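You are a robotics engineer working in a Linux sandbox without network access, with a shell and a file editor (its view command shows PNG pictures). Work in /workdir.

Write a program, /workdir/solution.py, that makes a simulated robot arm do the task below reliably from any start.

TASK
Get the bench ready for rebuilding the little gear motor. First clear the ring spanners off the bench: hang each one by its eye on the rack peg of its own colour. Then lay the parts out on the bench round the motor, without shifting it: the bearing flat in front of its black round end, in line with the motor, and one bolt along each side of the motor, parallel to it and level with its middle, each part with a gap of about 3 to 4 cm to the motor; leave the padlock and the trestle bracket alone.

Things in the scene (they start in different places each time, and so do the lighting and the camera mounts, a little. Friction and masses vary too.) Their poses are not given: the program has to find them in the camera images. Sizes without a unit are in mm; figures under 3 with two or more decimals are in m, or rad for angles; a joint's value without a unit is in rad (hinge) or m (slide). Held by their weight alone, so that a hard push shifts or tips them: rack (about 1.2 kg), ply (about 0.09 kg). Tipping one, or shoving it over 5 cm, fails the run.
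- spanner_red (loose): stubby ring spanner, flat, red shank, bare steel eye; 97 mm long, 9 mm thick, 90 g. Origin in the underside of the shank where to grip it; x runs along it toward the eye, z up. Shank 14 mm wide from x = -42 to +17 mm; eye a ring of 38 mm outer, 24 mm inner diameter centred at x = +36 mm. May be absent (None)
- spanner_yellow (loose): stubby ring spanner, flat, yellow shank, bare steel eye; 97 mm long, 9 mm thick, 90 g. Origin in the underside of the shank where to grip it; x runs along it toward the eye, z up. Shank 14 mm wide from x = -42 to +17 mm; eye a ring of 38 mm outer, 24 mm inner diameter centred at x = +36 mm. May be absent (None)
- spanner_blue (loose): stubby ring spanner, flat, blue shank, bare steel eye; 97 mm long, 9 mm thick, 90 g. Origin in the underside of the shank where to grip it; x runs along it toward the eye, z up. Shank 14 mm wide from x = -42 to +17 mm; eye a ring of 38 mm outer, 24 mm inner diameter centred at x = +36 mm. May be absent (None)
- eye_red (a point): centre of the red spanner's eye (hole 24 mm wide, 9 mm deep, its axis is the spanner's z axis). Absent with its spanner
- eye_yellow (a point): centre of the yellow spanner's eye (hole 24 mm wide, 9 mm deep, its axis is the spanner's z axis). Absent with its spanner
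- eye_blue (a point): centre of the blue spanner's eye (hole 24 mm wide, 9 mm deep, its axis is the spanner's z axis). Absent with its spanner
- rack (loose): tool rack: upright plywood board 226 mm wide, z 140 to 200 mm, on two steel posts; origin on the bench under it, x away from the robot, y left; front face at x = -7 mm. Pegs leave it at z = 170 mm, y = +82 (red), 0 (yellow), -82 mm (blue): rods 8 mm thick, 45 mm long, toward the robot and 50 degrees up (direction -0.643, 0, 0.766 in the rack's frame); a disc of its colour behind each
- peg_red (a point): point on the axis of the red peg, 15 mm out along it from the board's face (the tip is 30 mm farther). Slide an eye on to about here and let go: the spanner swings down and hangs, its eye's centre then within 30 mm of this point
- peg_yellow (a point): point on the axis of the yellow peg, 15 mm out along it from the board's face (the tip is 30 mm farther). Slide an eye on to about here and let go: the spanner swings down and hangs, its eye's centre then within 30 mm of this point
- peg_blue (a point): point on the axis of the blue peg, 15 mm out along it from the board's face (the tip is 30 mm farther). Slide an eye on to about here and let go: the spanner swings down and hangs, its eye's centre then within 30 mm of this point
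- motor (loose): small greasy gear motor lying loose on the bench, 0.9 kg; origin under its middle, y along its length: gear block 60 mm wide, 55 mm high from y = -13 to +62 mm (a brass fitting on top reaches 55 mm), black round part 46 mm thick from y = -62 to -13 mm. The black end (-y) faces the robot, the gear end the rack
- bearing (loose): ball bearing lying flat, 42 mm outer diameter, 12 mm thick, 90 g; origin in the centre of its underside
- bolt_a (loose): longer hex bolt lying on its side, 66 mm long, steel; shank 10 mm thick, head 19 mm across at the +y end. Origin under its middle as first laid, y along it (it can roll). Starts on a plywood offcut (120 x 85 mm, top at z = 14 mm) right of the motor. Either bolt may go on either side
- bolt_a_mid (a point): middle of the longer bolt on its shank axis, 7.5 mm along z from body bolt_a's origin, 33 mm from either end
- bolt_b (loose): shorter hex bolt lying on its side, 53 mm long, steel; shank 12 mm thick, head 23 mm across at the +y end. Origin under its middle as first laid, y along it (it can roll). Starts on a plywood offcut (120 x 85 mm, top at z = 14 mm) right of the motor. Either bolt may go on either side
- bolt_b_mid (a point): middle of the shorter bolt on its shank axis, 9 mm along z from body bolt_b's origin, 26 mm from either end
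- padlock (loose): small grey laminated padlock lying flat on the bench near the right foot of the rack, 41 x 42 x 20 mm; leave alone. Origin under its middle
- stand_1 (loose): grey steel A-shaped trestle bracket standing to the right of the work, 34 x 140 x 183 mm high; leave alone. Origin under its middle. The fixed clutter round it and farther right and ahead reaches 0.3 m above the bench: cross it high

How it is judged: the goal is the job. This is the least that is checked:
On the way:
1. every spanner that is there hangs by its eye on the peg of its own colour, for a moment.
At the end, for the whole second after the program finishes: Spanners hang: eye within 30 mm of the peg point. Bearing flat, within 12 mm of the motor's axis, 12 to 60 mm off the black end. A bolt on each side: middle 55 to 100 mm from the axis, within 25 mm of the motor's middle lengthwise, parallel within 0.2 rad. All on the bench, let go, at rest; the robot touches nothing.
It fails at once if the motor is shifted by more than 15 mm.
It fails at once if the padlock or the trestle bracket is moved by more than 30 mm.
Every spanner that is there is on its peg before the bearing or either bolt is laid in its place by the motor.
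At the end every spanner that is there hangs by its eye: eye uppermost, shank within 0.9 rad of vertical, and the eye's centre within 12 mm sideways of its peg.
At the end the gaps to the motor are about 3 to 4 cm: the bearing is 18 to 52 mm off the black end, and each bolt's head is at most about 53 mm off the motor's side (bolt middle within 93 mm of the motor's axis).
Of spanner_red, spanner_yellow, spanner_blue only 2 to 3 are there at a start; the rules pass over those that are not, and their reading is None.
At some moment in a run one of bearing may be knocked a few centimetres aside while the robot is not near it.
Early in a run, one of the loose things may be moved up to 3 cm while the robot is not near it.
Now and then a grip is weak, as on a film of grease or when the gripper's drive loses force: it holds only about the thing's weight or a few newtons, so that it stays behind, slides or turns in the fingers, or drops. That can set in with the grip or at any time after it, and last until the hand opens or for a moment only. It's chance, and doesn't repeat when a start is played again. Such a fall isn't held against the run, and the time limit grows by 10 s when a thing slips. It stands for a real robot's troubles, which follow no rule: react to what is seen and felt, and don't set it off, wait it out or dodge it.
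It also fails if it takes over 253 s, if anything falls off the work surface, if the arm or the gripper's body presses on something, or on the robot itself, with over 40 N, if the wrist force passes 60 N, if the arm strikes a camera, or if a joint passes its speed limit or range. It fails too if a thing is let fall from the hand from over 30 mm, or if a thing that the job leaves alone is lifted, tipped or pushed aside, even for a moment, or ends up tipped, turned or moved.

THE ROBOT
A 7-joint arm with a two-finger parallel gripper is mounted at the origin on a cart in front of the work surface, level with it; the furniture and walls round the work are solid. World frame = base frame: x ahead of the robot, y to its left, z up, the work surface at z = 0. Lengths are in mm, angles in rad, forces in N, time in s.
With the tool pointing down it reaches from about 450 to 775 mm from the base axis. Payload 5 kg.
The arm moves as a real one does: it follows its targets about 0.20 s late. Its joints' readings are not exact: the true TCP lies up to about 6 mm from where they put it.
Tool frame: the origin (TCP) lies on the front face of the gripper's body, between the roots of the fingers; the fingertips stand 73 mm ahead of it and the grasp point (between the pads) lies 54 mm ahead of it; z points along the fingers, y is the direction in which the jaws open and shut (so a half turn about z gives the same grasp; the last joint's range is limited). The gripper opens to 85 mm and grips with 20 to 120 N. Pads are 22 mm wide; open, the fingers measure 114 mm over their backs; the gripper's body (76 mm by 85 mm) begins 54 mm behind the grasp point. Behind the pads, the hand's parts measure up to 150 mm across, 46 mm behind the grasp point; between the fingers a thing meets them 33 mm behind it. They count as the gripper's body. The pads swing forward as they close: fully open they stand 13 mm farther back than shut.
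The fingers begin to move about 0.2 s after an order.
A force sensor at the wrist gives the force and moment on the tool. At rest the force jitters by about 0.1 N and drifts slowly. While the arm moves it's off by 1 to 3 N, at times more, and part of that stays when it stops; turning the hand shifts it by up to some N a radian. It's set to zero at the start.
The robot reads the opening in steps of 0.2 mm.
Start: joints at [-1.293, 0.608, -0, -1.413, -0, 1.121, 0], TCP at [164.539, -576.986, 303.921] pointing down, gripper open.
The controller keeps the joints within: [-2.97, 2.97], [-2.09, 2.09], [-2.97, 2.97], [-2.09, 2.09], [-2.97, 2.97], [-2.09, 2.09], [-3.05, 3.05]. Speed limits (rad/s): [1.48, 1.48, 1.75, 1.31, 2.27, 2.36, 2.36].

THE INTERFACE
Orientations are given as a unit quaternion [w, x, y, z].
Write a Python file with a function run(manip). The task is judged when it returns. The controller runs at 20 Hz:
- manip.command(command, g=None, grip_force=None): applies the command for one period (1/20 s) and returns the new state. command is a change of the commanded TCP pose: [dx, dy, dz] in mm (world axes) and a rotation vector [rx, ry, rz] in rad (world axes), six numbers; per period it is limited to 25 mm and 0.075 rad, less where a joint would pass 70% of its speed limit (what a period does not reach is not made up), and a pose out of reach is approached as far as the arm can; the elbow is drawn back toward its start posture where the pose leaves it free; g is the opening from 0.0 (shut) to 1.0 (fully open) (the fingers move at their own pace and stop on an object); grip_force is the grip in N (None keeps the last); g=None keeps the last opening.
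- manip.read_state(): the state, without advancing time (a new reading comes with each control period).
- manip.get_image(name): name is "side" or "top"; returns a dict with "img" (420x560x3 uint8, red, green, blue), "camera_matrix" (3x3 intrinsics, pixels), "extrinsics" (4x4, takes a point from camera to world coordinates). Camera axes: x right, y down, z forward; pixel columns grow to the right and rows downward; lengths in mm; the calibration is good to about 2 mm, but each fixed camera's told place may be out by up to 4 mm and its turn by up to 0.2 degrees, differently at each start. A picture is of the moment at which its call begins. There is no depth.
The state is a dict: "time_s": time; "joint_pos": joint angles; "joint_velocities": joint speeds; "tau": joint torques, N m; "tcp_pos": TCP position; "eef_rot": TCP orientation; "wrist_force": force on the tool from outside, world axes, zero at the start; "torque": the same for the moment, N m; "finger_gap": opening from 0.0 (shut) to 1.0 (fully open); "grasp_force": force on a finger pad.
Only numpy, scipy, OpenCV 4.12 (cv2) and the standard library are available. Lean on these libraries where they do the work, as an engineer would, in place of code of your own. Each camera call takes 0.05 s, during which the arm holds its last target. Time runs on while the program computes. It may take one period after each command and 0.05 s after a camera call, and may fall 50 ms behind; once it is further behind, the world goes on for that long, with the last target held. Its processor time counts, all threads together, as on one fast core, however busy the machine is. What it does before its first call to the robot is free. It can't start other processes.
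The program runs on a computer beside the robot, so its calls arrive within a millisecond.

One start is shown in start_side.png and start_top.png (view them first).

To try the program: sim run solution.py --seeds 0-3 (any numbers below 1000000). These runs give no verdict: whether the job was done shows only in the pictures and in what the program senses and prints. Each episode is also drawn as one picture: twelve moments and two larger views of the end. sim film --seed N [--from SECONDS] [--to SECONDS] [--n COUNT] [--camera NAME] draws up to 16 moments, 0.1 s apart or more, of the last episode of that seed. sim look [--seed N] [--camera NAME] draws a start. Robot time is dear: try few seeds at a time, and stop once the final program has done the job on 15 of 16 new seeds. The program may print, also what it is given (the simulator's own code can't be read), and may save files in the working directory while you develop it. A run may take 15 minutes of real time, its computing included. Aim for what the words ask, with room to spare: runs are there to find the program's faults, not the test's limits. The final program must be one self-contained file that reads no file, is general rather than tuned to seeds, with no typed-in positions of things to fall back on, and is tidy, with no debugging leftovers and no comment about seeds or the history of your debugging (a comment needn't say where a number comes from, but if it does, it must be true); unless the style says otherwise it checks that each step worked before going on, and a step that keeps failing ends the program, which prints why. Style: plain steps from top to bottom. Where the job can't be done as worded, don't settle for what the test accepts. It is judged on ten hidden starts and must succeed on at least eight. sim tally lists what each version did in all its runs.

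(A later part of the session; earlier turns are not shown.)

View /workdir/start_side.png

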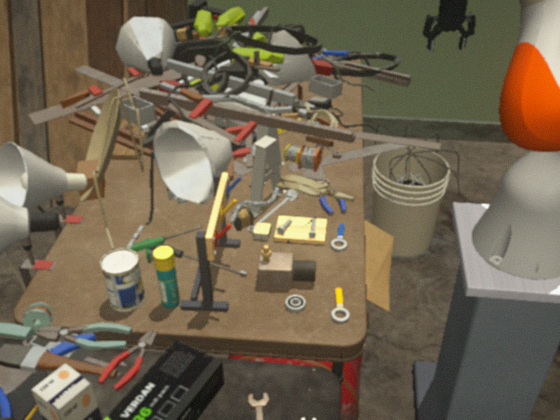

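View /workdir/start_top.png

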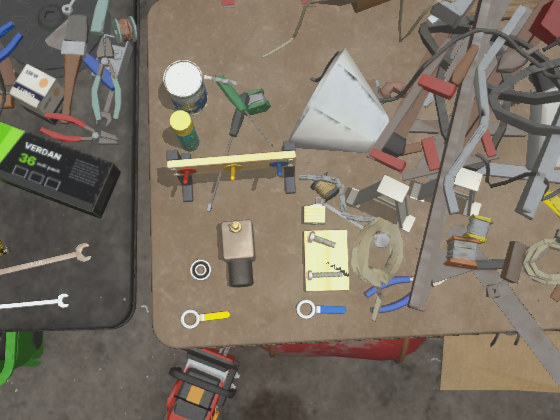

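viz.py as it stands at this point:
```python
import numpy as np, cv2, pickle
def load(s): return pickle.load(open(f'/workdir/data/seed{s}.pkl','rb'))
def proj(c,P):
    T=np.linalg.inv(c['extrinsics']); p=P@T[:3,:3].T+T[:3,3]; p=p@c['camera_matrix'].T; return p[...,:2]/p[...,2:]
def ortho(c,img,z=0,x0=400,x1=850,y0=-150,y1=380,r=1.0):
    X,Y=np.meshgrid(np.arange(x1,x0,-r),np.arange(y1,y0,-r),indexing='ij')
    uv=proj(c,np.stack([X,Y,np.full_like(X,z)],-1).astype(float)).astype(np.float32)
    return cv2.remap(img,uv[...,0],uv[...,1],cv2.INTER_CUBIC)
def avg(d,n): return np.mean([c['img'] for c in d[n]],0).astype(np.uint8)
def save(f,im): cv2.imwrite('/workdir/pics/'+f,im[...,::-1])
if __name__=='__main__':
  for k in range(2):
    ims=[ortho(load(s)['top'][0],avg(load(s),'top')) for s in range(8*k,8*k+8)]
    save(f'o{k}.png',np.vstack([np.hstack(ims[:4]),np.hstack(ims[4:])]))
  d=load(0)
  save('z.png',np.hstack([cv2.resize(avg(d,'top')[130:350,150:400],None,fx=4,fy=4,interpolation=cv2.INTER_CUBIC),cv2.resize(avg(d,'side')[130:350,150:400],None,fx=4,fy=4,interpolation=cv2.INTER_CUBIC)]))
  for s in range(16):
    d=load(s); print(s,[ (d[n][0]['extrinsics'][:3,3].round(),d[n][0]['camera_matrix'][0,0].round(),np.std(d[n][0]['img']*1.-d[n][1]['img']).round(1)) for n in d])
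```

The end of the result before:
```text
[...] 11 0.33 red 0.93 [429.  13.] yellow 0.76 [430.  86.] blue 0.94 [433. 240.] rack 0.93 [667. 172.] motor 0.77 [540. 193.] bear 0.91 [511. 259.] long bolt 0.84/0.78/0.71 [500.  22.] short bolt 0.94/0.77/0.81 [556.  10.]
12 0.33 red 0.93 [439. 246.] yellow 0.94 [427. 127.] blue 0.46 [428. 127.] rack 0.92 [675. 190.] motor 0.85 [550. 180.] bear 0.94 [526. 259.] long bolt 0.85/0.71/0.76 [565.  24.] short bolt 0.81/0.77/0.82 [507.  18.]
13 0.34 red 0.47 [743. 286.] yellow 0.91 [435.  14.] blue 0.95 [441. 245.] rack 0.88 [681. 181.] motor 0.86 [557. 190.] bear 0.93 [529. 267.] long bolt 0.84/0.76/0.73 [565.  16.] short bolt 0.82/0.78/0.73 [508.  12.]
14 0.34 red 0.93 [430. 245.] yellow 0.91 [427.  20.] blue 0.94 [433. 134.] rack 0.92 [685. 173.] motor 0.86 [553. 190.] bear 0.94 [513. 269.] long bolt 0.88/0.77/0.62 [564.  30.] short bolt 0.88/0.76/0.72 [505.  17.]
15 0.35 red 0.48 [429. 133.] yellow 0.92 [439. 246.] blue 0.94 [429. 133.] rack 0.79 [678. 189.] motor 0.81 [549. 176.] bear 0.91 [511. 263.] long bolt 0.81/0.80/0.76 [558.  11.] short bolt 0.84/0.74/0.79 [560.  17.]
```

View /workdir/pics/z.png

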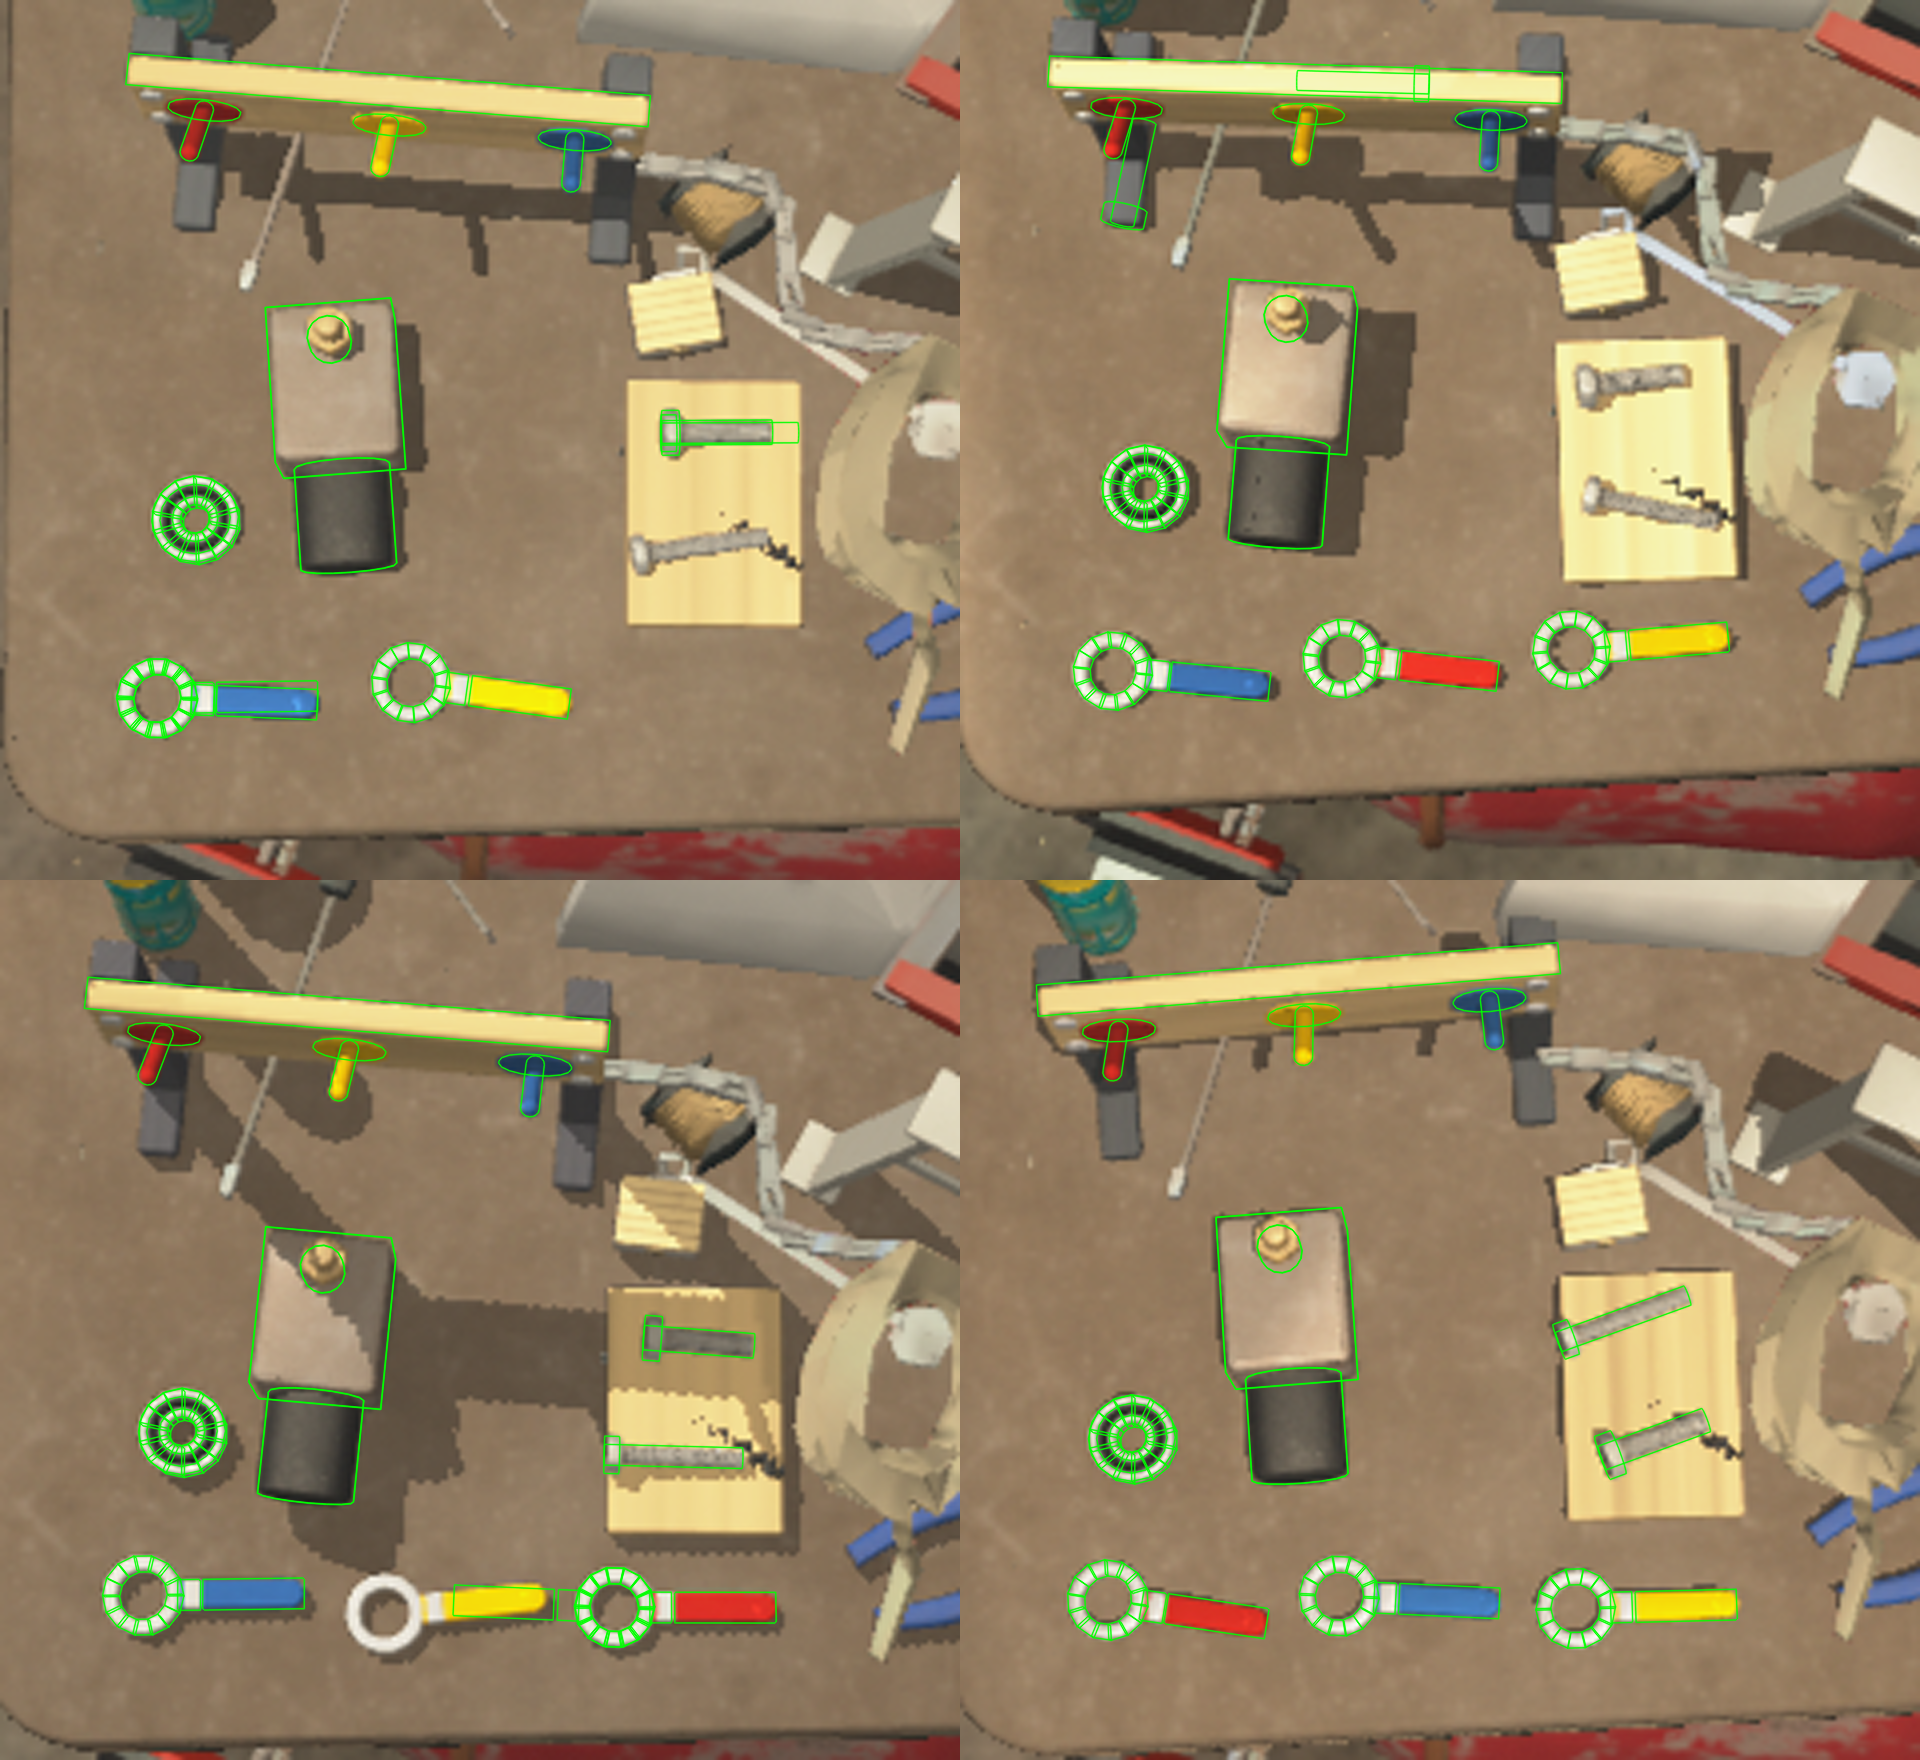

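```bash
cd /workdir; cat > rec.py <<'E'


_real_run = run
def run(manip):
    import pickle, time, os, traceback
    log = {'s': [], 'img': []}
    class M:
        def command(self, c, g=None, grip_force=None):
            s = manip.command(c, g=g, grip_force=grip_force); log['s'].append((np.array(c), g, s)); return s
        def read_state(self): return manip.read_state()
        def get_image(self, n):
            s = manip.read_state(); d = manip.get_image(n); log['img'].append((n, s, d)); return d
    fn = '/workdir/data/r%d_%d.pkl' % (time.time()*1000 % 1e9, os.getpid())
    try: _real_run(M())
    except Exception: print(traceback.format_exc())
    finally:
        pickle.dump(log, open(fn, 'wb')); print('LOG', fn)
E
cat > go.sh <<'E'
#!/bin/bash
# go.sh prog seeds
cat $1 rec.py > dev_run.py
sim run dev_run.py --seeds $2 | tee last.log
awk '/^seed/{s=$2; sub(":","",s)} /LOG/{print $2, "data/run" s ".pkl"}' last.log | while read a b; do mv $a $b; done
E
chmod +x go.sh
cat vis.py > e1.py; cat >> e1.py <<'E'

DOWN=np.diag([1.,-1,-1,1]); DOWN[2,3]=54
class Arm:
    def __init__(s,m):
        s.m=m; s.st=m.read_state(); s.cmd=s.tcp(); s.at=s.where()
    def tcp(s):
        T=np.eye(4); T[:3,:3]=Rotation.from_quat(np.roll(s.st['eef_rot'],-1)).as_matrix(); T[:3,3]=s.st['tcp_pos']; return T
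    def where(s):
        T=s.tcp()@np.linalg.inv(DOWN); return np.r_[T[:3,3],Rotation.from_matrix(T[:3,:3]).as_euler('ZYX')]
    def step(s,at,**k):
        T=pose(at[:3],*at[3:])@DOWN
        d=np.r_[T[:3,3]-s.cmd[:3,3],Rotation.from_matrix(T[:3,:3]@s.cmd[:3,:3].T).as_rotvec()]
        s.st=s.m.command(d,**k); s.cmd=T; s.at=np.array(at,float)
    def wait(s,t,**k):
        for _ in range(round(t*20)): s.step(s.at,**k)
    def move(s,to,v=250,w=.7):
        to=np.array(to,float)
        for k in range(3):
            a=s.at; T=max(np.linalg.norm(to[:3]-a[:3])/v,np.linalg.norm(to[3:]-a[3:])/w); n=int(max(T*1.5,np.sqrt(T)*.8)*20)+2
            for i in range(1,n+1):
                u=i/n; s.step(a+(to-a)*(3*u*u-2*u**3))
            s.wait(.5); e=s.where()-to; e[3]=wrap(e[3])
            print('t%.1f'%s.st['time_s'],to.round(2),'err',e.round(3),'q',s.st['joint_pos'].round(2),'F',s.st['wrist_force'].round(1),s.st['torque'].round(3),round(s.st['finger_gap']*85,1),round(s.st['grasp_force'],1))
            if np.linalg.norm(e[:3])<2 and np.linalg.norm(e[3:])<.02: break
            s.cmd=s.tcp(); s.at=to+e
    def look(s): return View([s.m.get_image('top')]),View([s.m.get_image('side') for _ in range(3)])
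def run(m):
    np.set_printoptions(suppress=True,linewidth=200)
    a=Arm(m); top,side=a.look()
    sp={c:max((refine([top],spanner_model(c),T,'x y yaw') for T in top.search(spanner_model(c),0,np.arange(24)*np.pi/12)),key=lambda r:r[1]) for c in PEG_Y}
    rack,_=refine([top],RACK,top.search(RACK,0,np.linspace(-.2,.2,9))[0],'x y yaw')
    a.move([160,-500,360,-1.29,0,0]); a.move([420,-250,360,-.5,0,0]); a.move([470,100,300,0,0,0])
    a.move([330,370,200,1.2,0,0]); a.look()
    a.move([500,90,130,0,0,0]); a.look();a.wait(1,g=0);a.look()
    a.move([560,150,170,0,-.8,0]); a.look();a.wait(1,g=.5);a.look()
    T=sp['red'][0]; x,y=T[:2,3]; yaw=yaw_of(T)
    a.move([x,y,100,yaw,0,0]); a.move([x,y,30,yaw,0,0]); f0=a.st['wrist_force'].copy()
    for i in range(60):
        a.step(a.at-[0,0,.5,0,0,0]); f=a.st['wrist_force']-f0; print(a.at[2],a.where()[2].round(2),f.round(1))
        if f[2]>4: break
    z=a.where()[2]
    for i in range(8):
        a.step(np.r_[x,y,z+3,a.at[3:]]); print(a.at[2],a.where()[2].round(2),(a.st['wrist_force']-f0).round(1))
    for i in range(20):
        a.wait(.05,g=0,grip_force=60); print(round(a.st['finger_gap']*85,1),round(a.st['grasp_force'],1),(a.st['wrist_force']-f0).round(1))
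    a.look()
    a.move([x,y,60,yaw,0,0]); a.look()
    a.move([480,170,130,0,0,0]); a.look()
    for c,tilt in (('blue',.7),('yellow',.9),('red',.9),('red',1.1),('blue',1.1)):
        H=pose((0,0,0),yaw_of(rack),-tilt); eye=apply(rack,peg_root(c)+65*PEG_DIR)
        a.move(np.r_[eye-apply(H,[36,0,-12]),yaw_of(rack),-tilt,0]); a.look()
    a.move([480,170,130,0,0,0]); a.move([x,y,60,yaw,0,0]);a.move([x,y,z+3,yaw,0,0]); a.wait(1,g=.5);a.move([x,y,100,yaw,0,0])
E
./go.sh e1.py 2-2; ls pics
```

```text
seed 2: stopped at 48.73 s: the arm or the gripper's body pressed on something with over 40 N (gripper body on rack_c7) (48.73 s, 0.35 s of it while the program computed)
  peaks (forces smoothed over 0.04 s; joint_speed as a share of its limit): {'wrist_N': 49.64, 'joint_speed': 0.7}
  printed:
    t1.9 [ 160.   -500.    360.     -1.29    0.      0.  ] err [ 0.008 -0.136 -0.164 -0.    -0.    -0.   ] q [-1.27  0.34  0.01 -1.52 -0.    1.28  0.03] F [-0.3 -0.2 -0.2] [ 0.002 -0.004  0.001] 85.1 0.0
    t4.7 [ 420.  -250.   360.    -0.5    0.     0. ] err [-0.074 -0.079 -0.007 -0.    -0.     0.   ] q [-0.71  0.27  0.21 -1.63 -0.06  1.25  0.01] F [-0.   0.   0.3] [-0.007 -0.004  0.001] 85.1 0.0
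    t7.5 [470. 100. 300.   0.   0.   0.] err [-0.02  -0.103  0.009 -0.     0.    -0.   ] q [-0.01  0.31  0.27 -1.74 -0.09  1.11  0.29] F [-0.2  0.1  0. ] [ 0.001 -0.01  -0.006] 85.1 0.0
    t10.6 [330.  370.  200.    1.2   0.    0. ] err [ 0.02  -0.065  0.007 -0.     0.     0.   ] q [ 0.61  0.48  0.3  -1.8  -0.17  0.89 -0.21] F [-0.4  0.1  0. ] [ 0.002 -0.012 -0.001] 85.1 0.0
    t13.9 [500.  90. 130.   0.   0.   0.] err [-0.041  0.06   0.012  0.     0.    -0.   ] q [ 0.25  0.6  -0.1  -1.8   0.08  0.74  0.11] F [ 0.   0.3 -0.2] [ 0.001 -0.004  0.005] 85.1 0.0
    t17.6 [560.  150.  170.    0.   -0.8   0. ] err [18.075  7.005  1.058 -0.     0.011 -0.005] q [ 0.92  0.64 -0.63 -2.09  0.03 -0.21  0.49] F [-0.  -0.1 -0.1] [ 0.016  0.782 -0.004] 0.0 0.0
    t18.4 [560.  150.  170.    0.   -0.8   0. ] err [18.044  7.578  0.433 -0.     0.01  -0.006] q [ 0.92  0.65 -0.63 -2.09  0.04 -0.21  0.49] F [-0.   0.1  0. ] [ 0.007  0.789 -0.006] 0.0 0.0
    t19.2 [560.  150.  170.    0.   -0.8   0. ] err [17.973  7.563  0.369 -0.     0.01  -0.006] q [ 0.92  0.65 -0.63 -2.09  0.04 -0.21  0.49] F [-0.2  0.2  0. ] [ 0.004  0.788 -0.005] 0.0 0.0
    t24.7 [435.09 130.25 100.     1.43   0.     0.  ] err [ 9.812  4.54   0.842 -0.036 -0.018 -0.024] q [-0.19  0.67  0.61 -1.96 -0.61  0.67 -0.59] F [ 0.   0.2 -0.1] [-0.026  0.011  0.001] 42.4 0.0
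    t25.5 [435.09 130.25 100.     1.43   0.     0.  ] err [ 0.045  0.036 -0.007 -0.     0.    -0.   ] q [-0.16  0.65  0.56 -1.97 -0.55  0.67 -0.68] F [-0.5  0.2 -0.1] [-0.009 -0.015  0.006] 42.4 0.0
    t26.5 [435.09 130.25  30.     1.43   0.     0.  ] err [-0.042  0.018  0.262  0.     0.     0.   ] q [-0.03  0.78  0.4  -1.96 -0.58  0.52 -0.65] F [-0.5  0.3 -0.1] [-0.004 -0.012  0.002] 42.4 0.0
    29.5 30.16 [ 0.1 -0.2 -0.1]
    29.0 30.04 [ 0.  -0.1  0.1]
    28.5 29.83 [ 0.2 -0.3  0.3]
    28.0 29.53 [-0.1 -0.1 -0.1]
    27.5 29.16 [ 0.1 -0.5  0.5]
    27.0 28.75 [-0.1 -0.2  0.4]
    26.5 28.31 [ 0.3 -0.4  0.3]
    26.0 27.84 [ 0.  -0.3  0.1]
    25.5 27.36 [-0.2 -0.4  0.2]
    25.0 26.88 [-0.4  0.  -0.2]
    24.5 26.39 [0.1 0.  0.1]
    24.0 25.9 [0.2 0.2 0. ]
    23.5 25.4 [ 0.2 -0.1 -0. ]
    23.0 24.89 [ 0.1 -0.3 -0.3]
    22.5 24.39 [ 0.4 -0.1 -0. ]
    22.0 23.9 [ 0.2 -0.1  0.2]
    21.5 23.4 [-0.  -0.  -0.1]
    21.0 22.9 [-0.3  0.   0.3]
    20.5 22.4 [-0.3 -0.1 -0.1]
    20.0 21.89 [ 0.3 -0.2  0. ]
    19.5 21.4 [-0.1 -0.3  0.3]
    19.0 20.9 [-0.  -0.6  0.1]
    18.5 20.4 [-0.2 -0.4  0.2]
    18.0 19.9 [ 0.2 -0.3  0.4]
    17.5 19.4 [0.1 0.3 0.7]
    17.0 19.06 [-5.9 -2.1 34.8]
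    22.05827951918201 18.9 [-11.1  -3.1  59.1]
    22.05827951918201 19.13 [-6.4 -1.3 25.9]
    22.05827951918201 19.59 [0.  0.1 0.1]
    22.05827951918201 20.22 [0.5 0.1 0.1]
    22.05827951918201 20.8 [-0.2 -0.6  0. ]
    22.05827951918201 21.23 [0.1 0.  0.6]
    22.05827951918201 21.51 [ 0.1 -0.2  0. ]
    22.05827951918201 21.71 [ 0.2 -0.1  0.2]
    42.4 0.0 [ 0.5 -0.3  0.1]
    42.4 0.0 [0.1 0.  0.2]
    42.4 0.0 [ 0.3 -0.2  0.3]
    42.4 0.0 [ 0.3  0.2 -0.2]
    36.5 0.0 [0.1 0.3 0. ]
    29.2 0.0 [0.3 0.  0.2]
    21.7 0.0 [ 0.1 -0.1  0.2]
    14.4 0.0 [-0.4  0.2 -0.3]
    11.8 59.8 [-2.6 -0.8 12.9]
    11.8 59.8 [-2.6 -0.9 12.5]
    11.8 59.8 [-2.4 -0.5 12.3]
    11.8 59.8 [-2.3 -0.8 12.3]
    11.8 59.8 [-2.3 -0.6 12.3]
    11.8 59.8 [-2.5 -0.8 12.3]
    11.8 59.8 [-2.3 -0.9 12.3]
    11.8 59.8 [-2.2 -1.  12. ]
    11.8 59.8 [-2.1 -0.9 12.3]
    11.8 59.8 [-2.1 -0.8 12.2]
    11.8 59.8 [-2.2 -0.8 12.3]
    11.8 59.8 [-2.3 -0.8 12.3]
    t30.3 [435.09 130.25  60.     1.43   0.     0.  ] err [-0.023 -0.011 -0.226  0.     0.     0.   ] q [ 0.06  0.69  0.29 -1.97 -0.36  0.54 -0.83] F [-0.1  0.5 -1.2] [-0.013 -0.003 -0.003] 11.8 58.6
    t34.1 [480. 170. 130.   0.   0.   0.] err [-0.051 -0.015 -0.048  0.     0.    -0.   ] q [ 0.4   0.61 -0.08 -1.79  0.07  0.74  0.29] F [-0.2  0.  -0.9] [ 0.005 -0.002 -0.003] 11.8 58.6
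    t36.5 [590.09  90.23 205.78  -0.06  -0.7    0.  ] err [-0.135  0.032 -0.124  0.     0.001 -0.   ] q [ 0.66  0.49 -0.5  -2.05 -0.15 -0.02  0.5 ] F [-0.6  0.1 -1. ] [ 0.052  0.833 -0.013] 11.8 58.6
    t37.7 [598.83 171.84 199.05  -0.06  -0.9    0.  ] err [-0.843 -7.533 -0.075 -0.     0.02  -0.   ] q [ 1.08  0.71 -0.81 -2.06  0.08 -0.21  0.59] F [-0.2 -0.1 -0.8] [0.068 1.007 0.004] 11.8 58.6
    t38.4 [598.83 171.84 199.05  -0.06  -0.9    0.  ] err [ 0.032  0.186  0.047 -0.    -0.001  0.   ] q [ 1.12  0.73 -0.83 -2.06  0.11 -0.22  0.6 ] F [-0.  -0.  -0.8] [ 0.069  1.02  -0.001] 11.8 58.6
    t39.6 [604.1  253.67 199.05  -0.06  -0.9    0.  ] err [ 0.038 -0.021  0.047  0.    -0.001  0.   ] q [ 1.29  0.85 -0.91 -1.93  0.21 -0.07  0.66] F [-0.1 -0.  -0.7] [ 0.066  1.022 -0.006] 11.8 58.6
    t40.9 [608.85 253.36 193.15  -0.06  -1.1    0.  ] err [ 0.018  0.261  0.025 -0.     0.    -0.   ] q [ 1.42  1.06 -1.02 -1.98  0.34 -0.27  0.76] F [-0.3  0.2 -1. ] [ 0.072  1.158 -0.008] 11.8 58.6
    t42.6 [598.31  89.7  193.15  -0.06  -1.1    0.  ] err [38.421 18.354 -3.771  0.     0.008 -0.013] q [ 1.05  0.94 -0.91 -2.09  0.04 -0.56  0.77] F [-7.8  9.8  5.8] [0.783 0.386 1.938] 11.8 60.3
    t43.5 [598.31  89.7  193.15  -0.06  -1.1    0.  ] err [40.041 12.561 -4.172 -0.     0.011 -0.012] q [ 1.02  0.92 -0.89 -2.09  0.04 -0.56  0.75] F [-8.1  9.8  6.5] [0.776 0.225 1.897] 11.8 60.3
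    t44.4 [598.31  89.7  193.15  -0.06  -1.1    0.  ] err [40.047 12.354 -4.265 -0.     0.011 -0.012] q [ 1.02  0.92 -0.89 -2.09  0.04 -0.56  0.75] F [-7.5  9.3  5.6] [0.743 0.399 1.821] 11.8 60.2
    t47.5 [480. 170. 130.   0.   0.   0.] err [ 0.245 -1.276 -0.299 -0.001  0.001 -0.003] q [ 0.3   0.61  0.05 -1.79 -0.05  0.75  0.38] F [-1.5 -7.1  0.9] [-1.     0.222 -0.045] -0.0 0.0
    LOG /workdir/data/r229552229_1177.pkl
seed 2 drawn, picture: /workdir/pics/film_18_2.png
1 run
f.png
film_18_2.png
look_1.png
o0.png
o1.png
z.png
```

View /workdir/pics/film_18_2.png

```bash
cd /workdir; cat >> viz.py <<'E'
def looks(s):
    L=pickle.load(open(f'/workdir/data/run{s}.pkl','rb')); out=[]; last=None
    for n,st,d in L['img']:
        if n=='top' and last!='top': out.append({'top':[],'side':[],'st':st})
        out[-1][n].append(d); last=n
    return out,L
E
cat > t2.py <<'E'
from viz import *
ls,L=looks(2); print(len(ls))
def pan(l): return np.hstack([cv2.resize(avg(l,'top')[130:370,120:380],None,fx=2,fy=2,interpolation=cv2.INTER_CUBIC)[:,:500],cv2.resize(avg(l,'side')[110:350,170:430],None,fx=2,fy=2,interpolation=cv2.INTER_CUBIC)[:,:500]])
p=[pan(ls[i]) for i in (1,2,3,4,5,6,7,8)]
save('z.png',np.vstack([np.hstack(p[i:i+2]) for i in range(0,8,2)]))
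def pan(l): return np.hstack([cv2.resize(avg(l,'top')[140:260,170:290],None,fx=4,fy=4,interpolation=cv2.INTER_CUBIC),cv2.resize(avg(l,'side')[150:270,190:310],None,fx=4,fy=4,interpolation=cv2.INTER_CUBIC)])
p=[pan(ls[i]) for i in (9,10,11,12)]
save('f.png',np.vstack([np.hstack(p[i:i+2]) for i in range(0,4,2)]))
E
python3 t2.py
```

View /workdir/pics/z.png

View /workdir/pics/f.png

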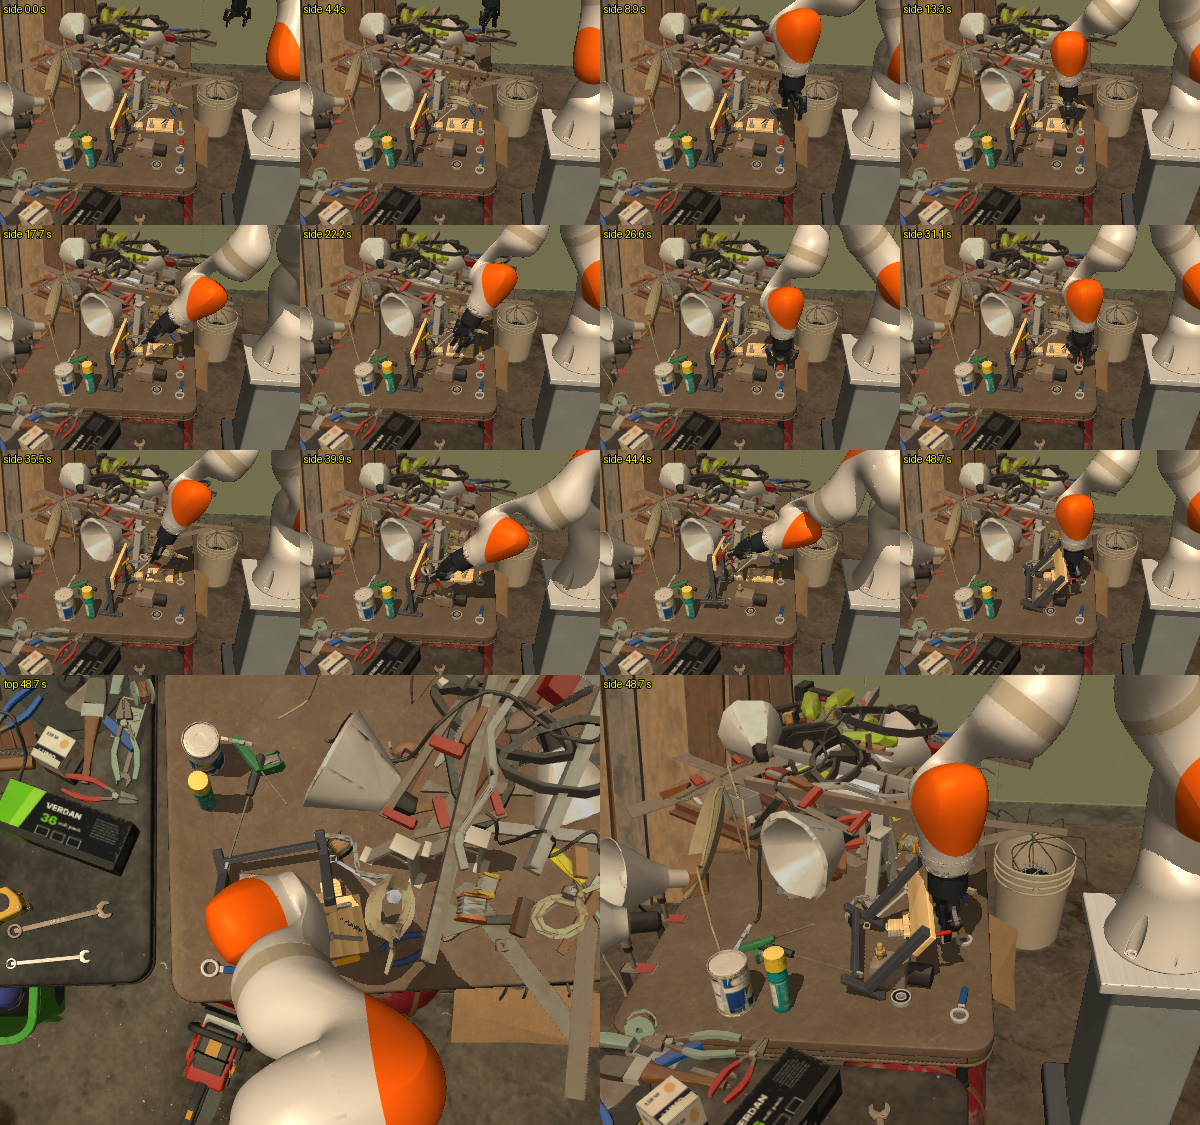

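```text
14
```

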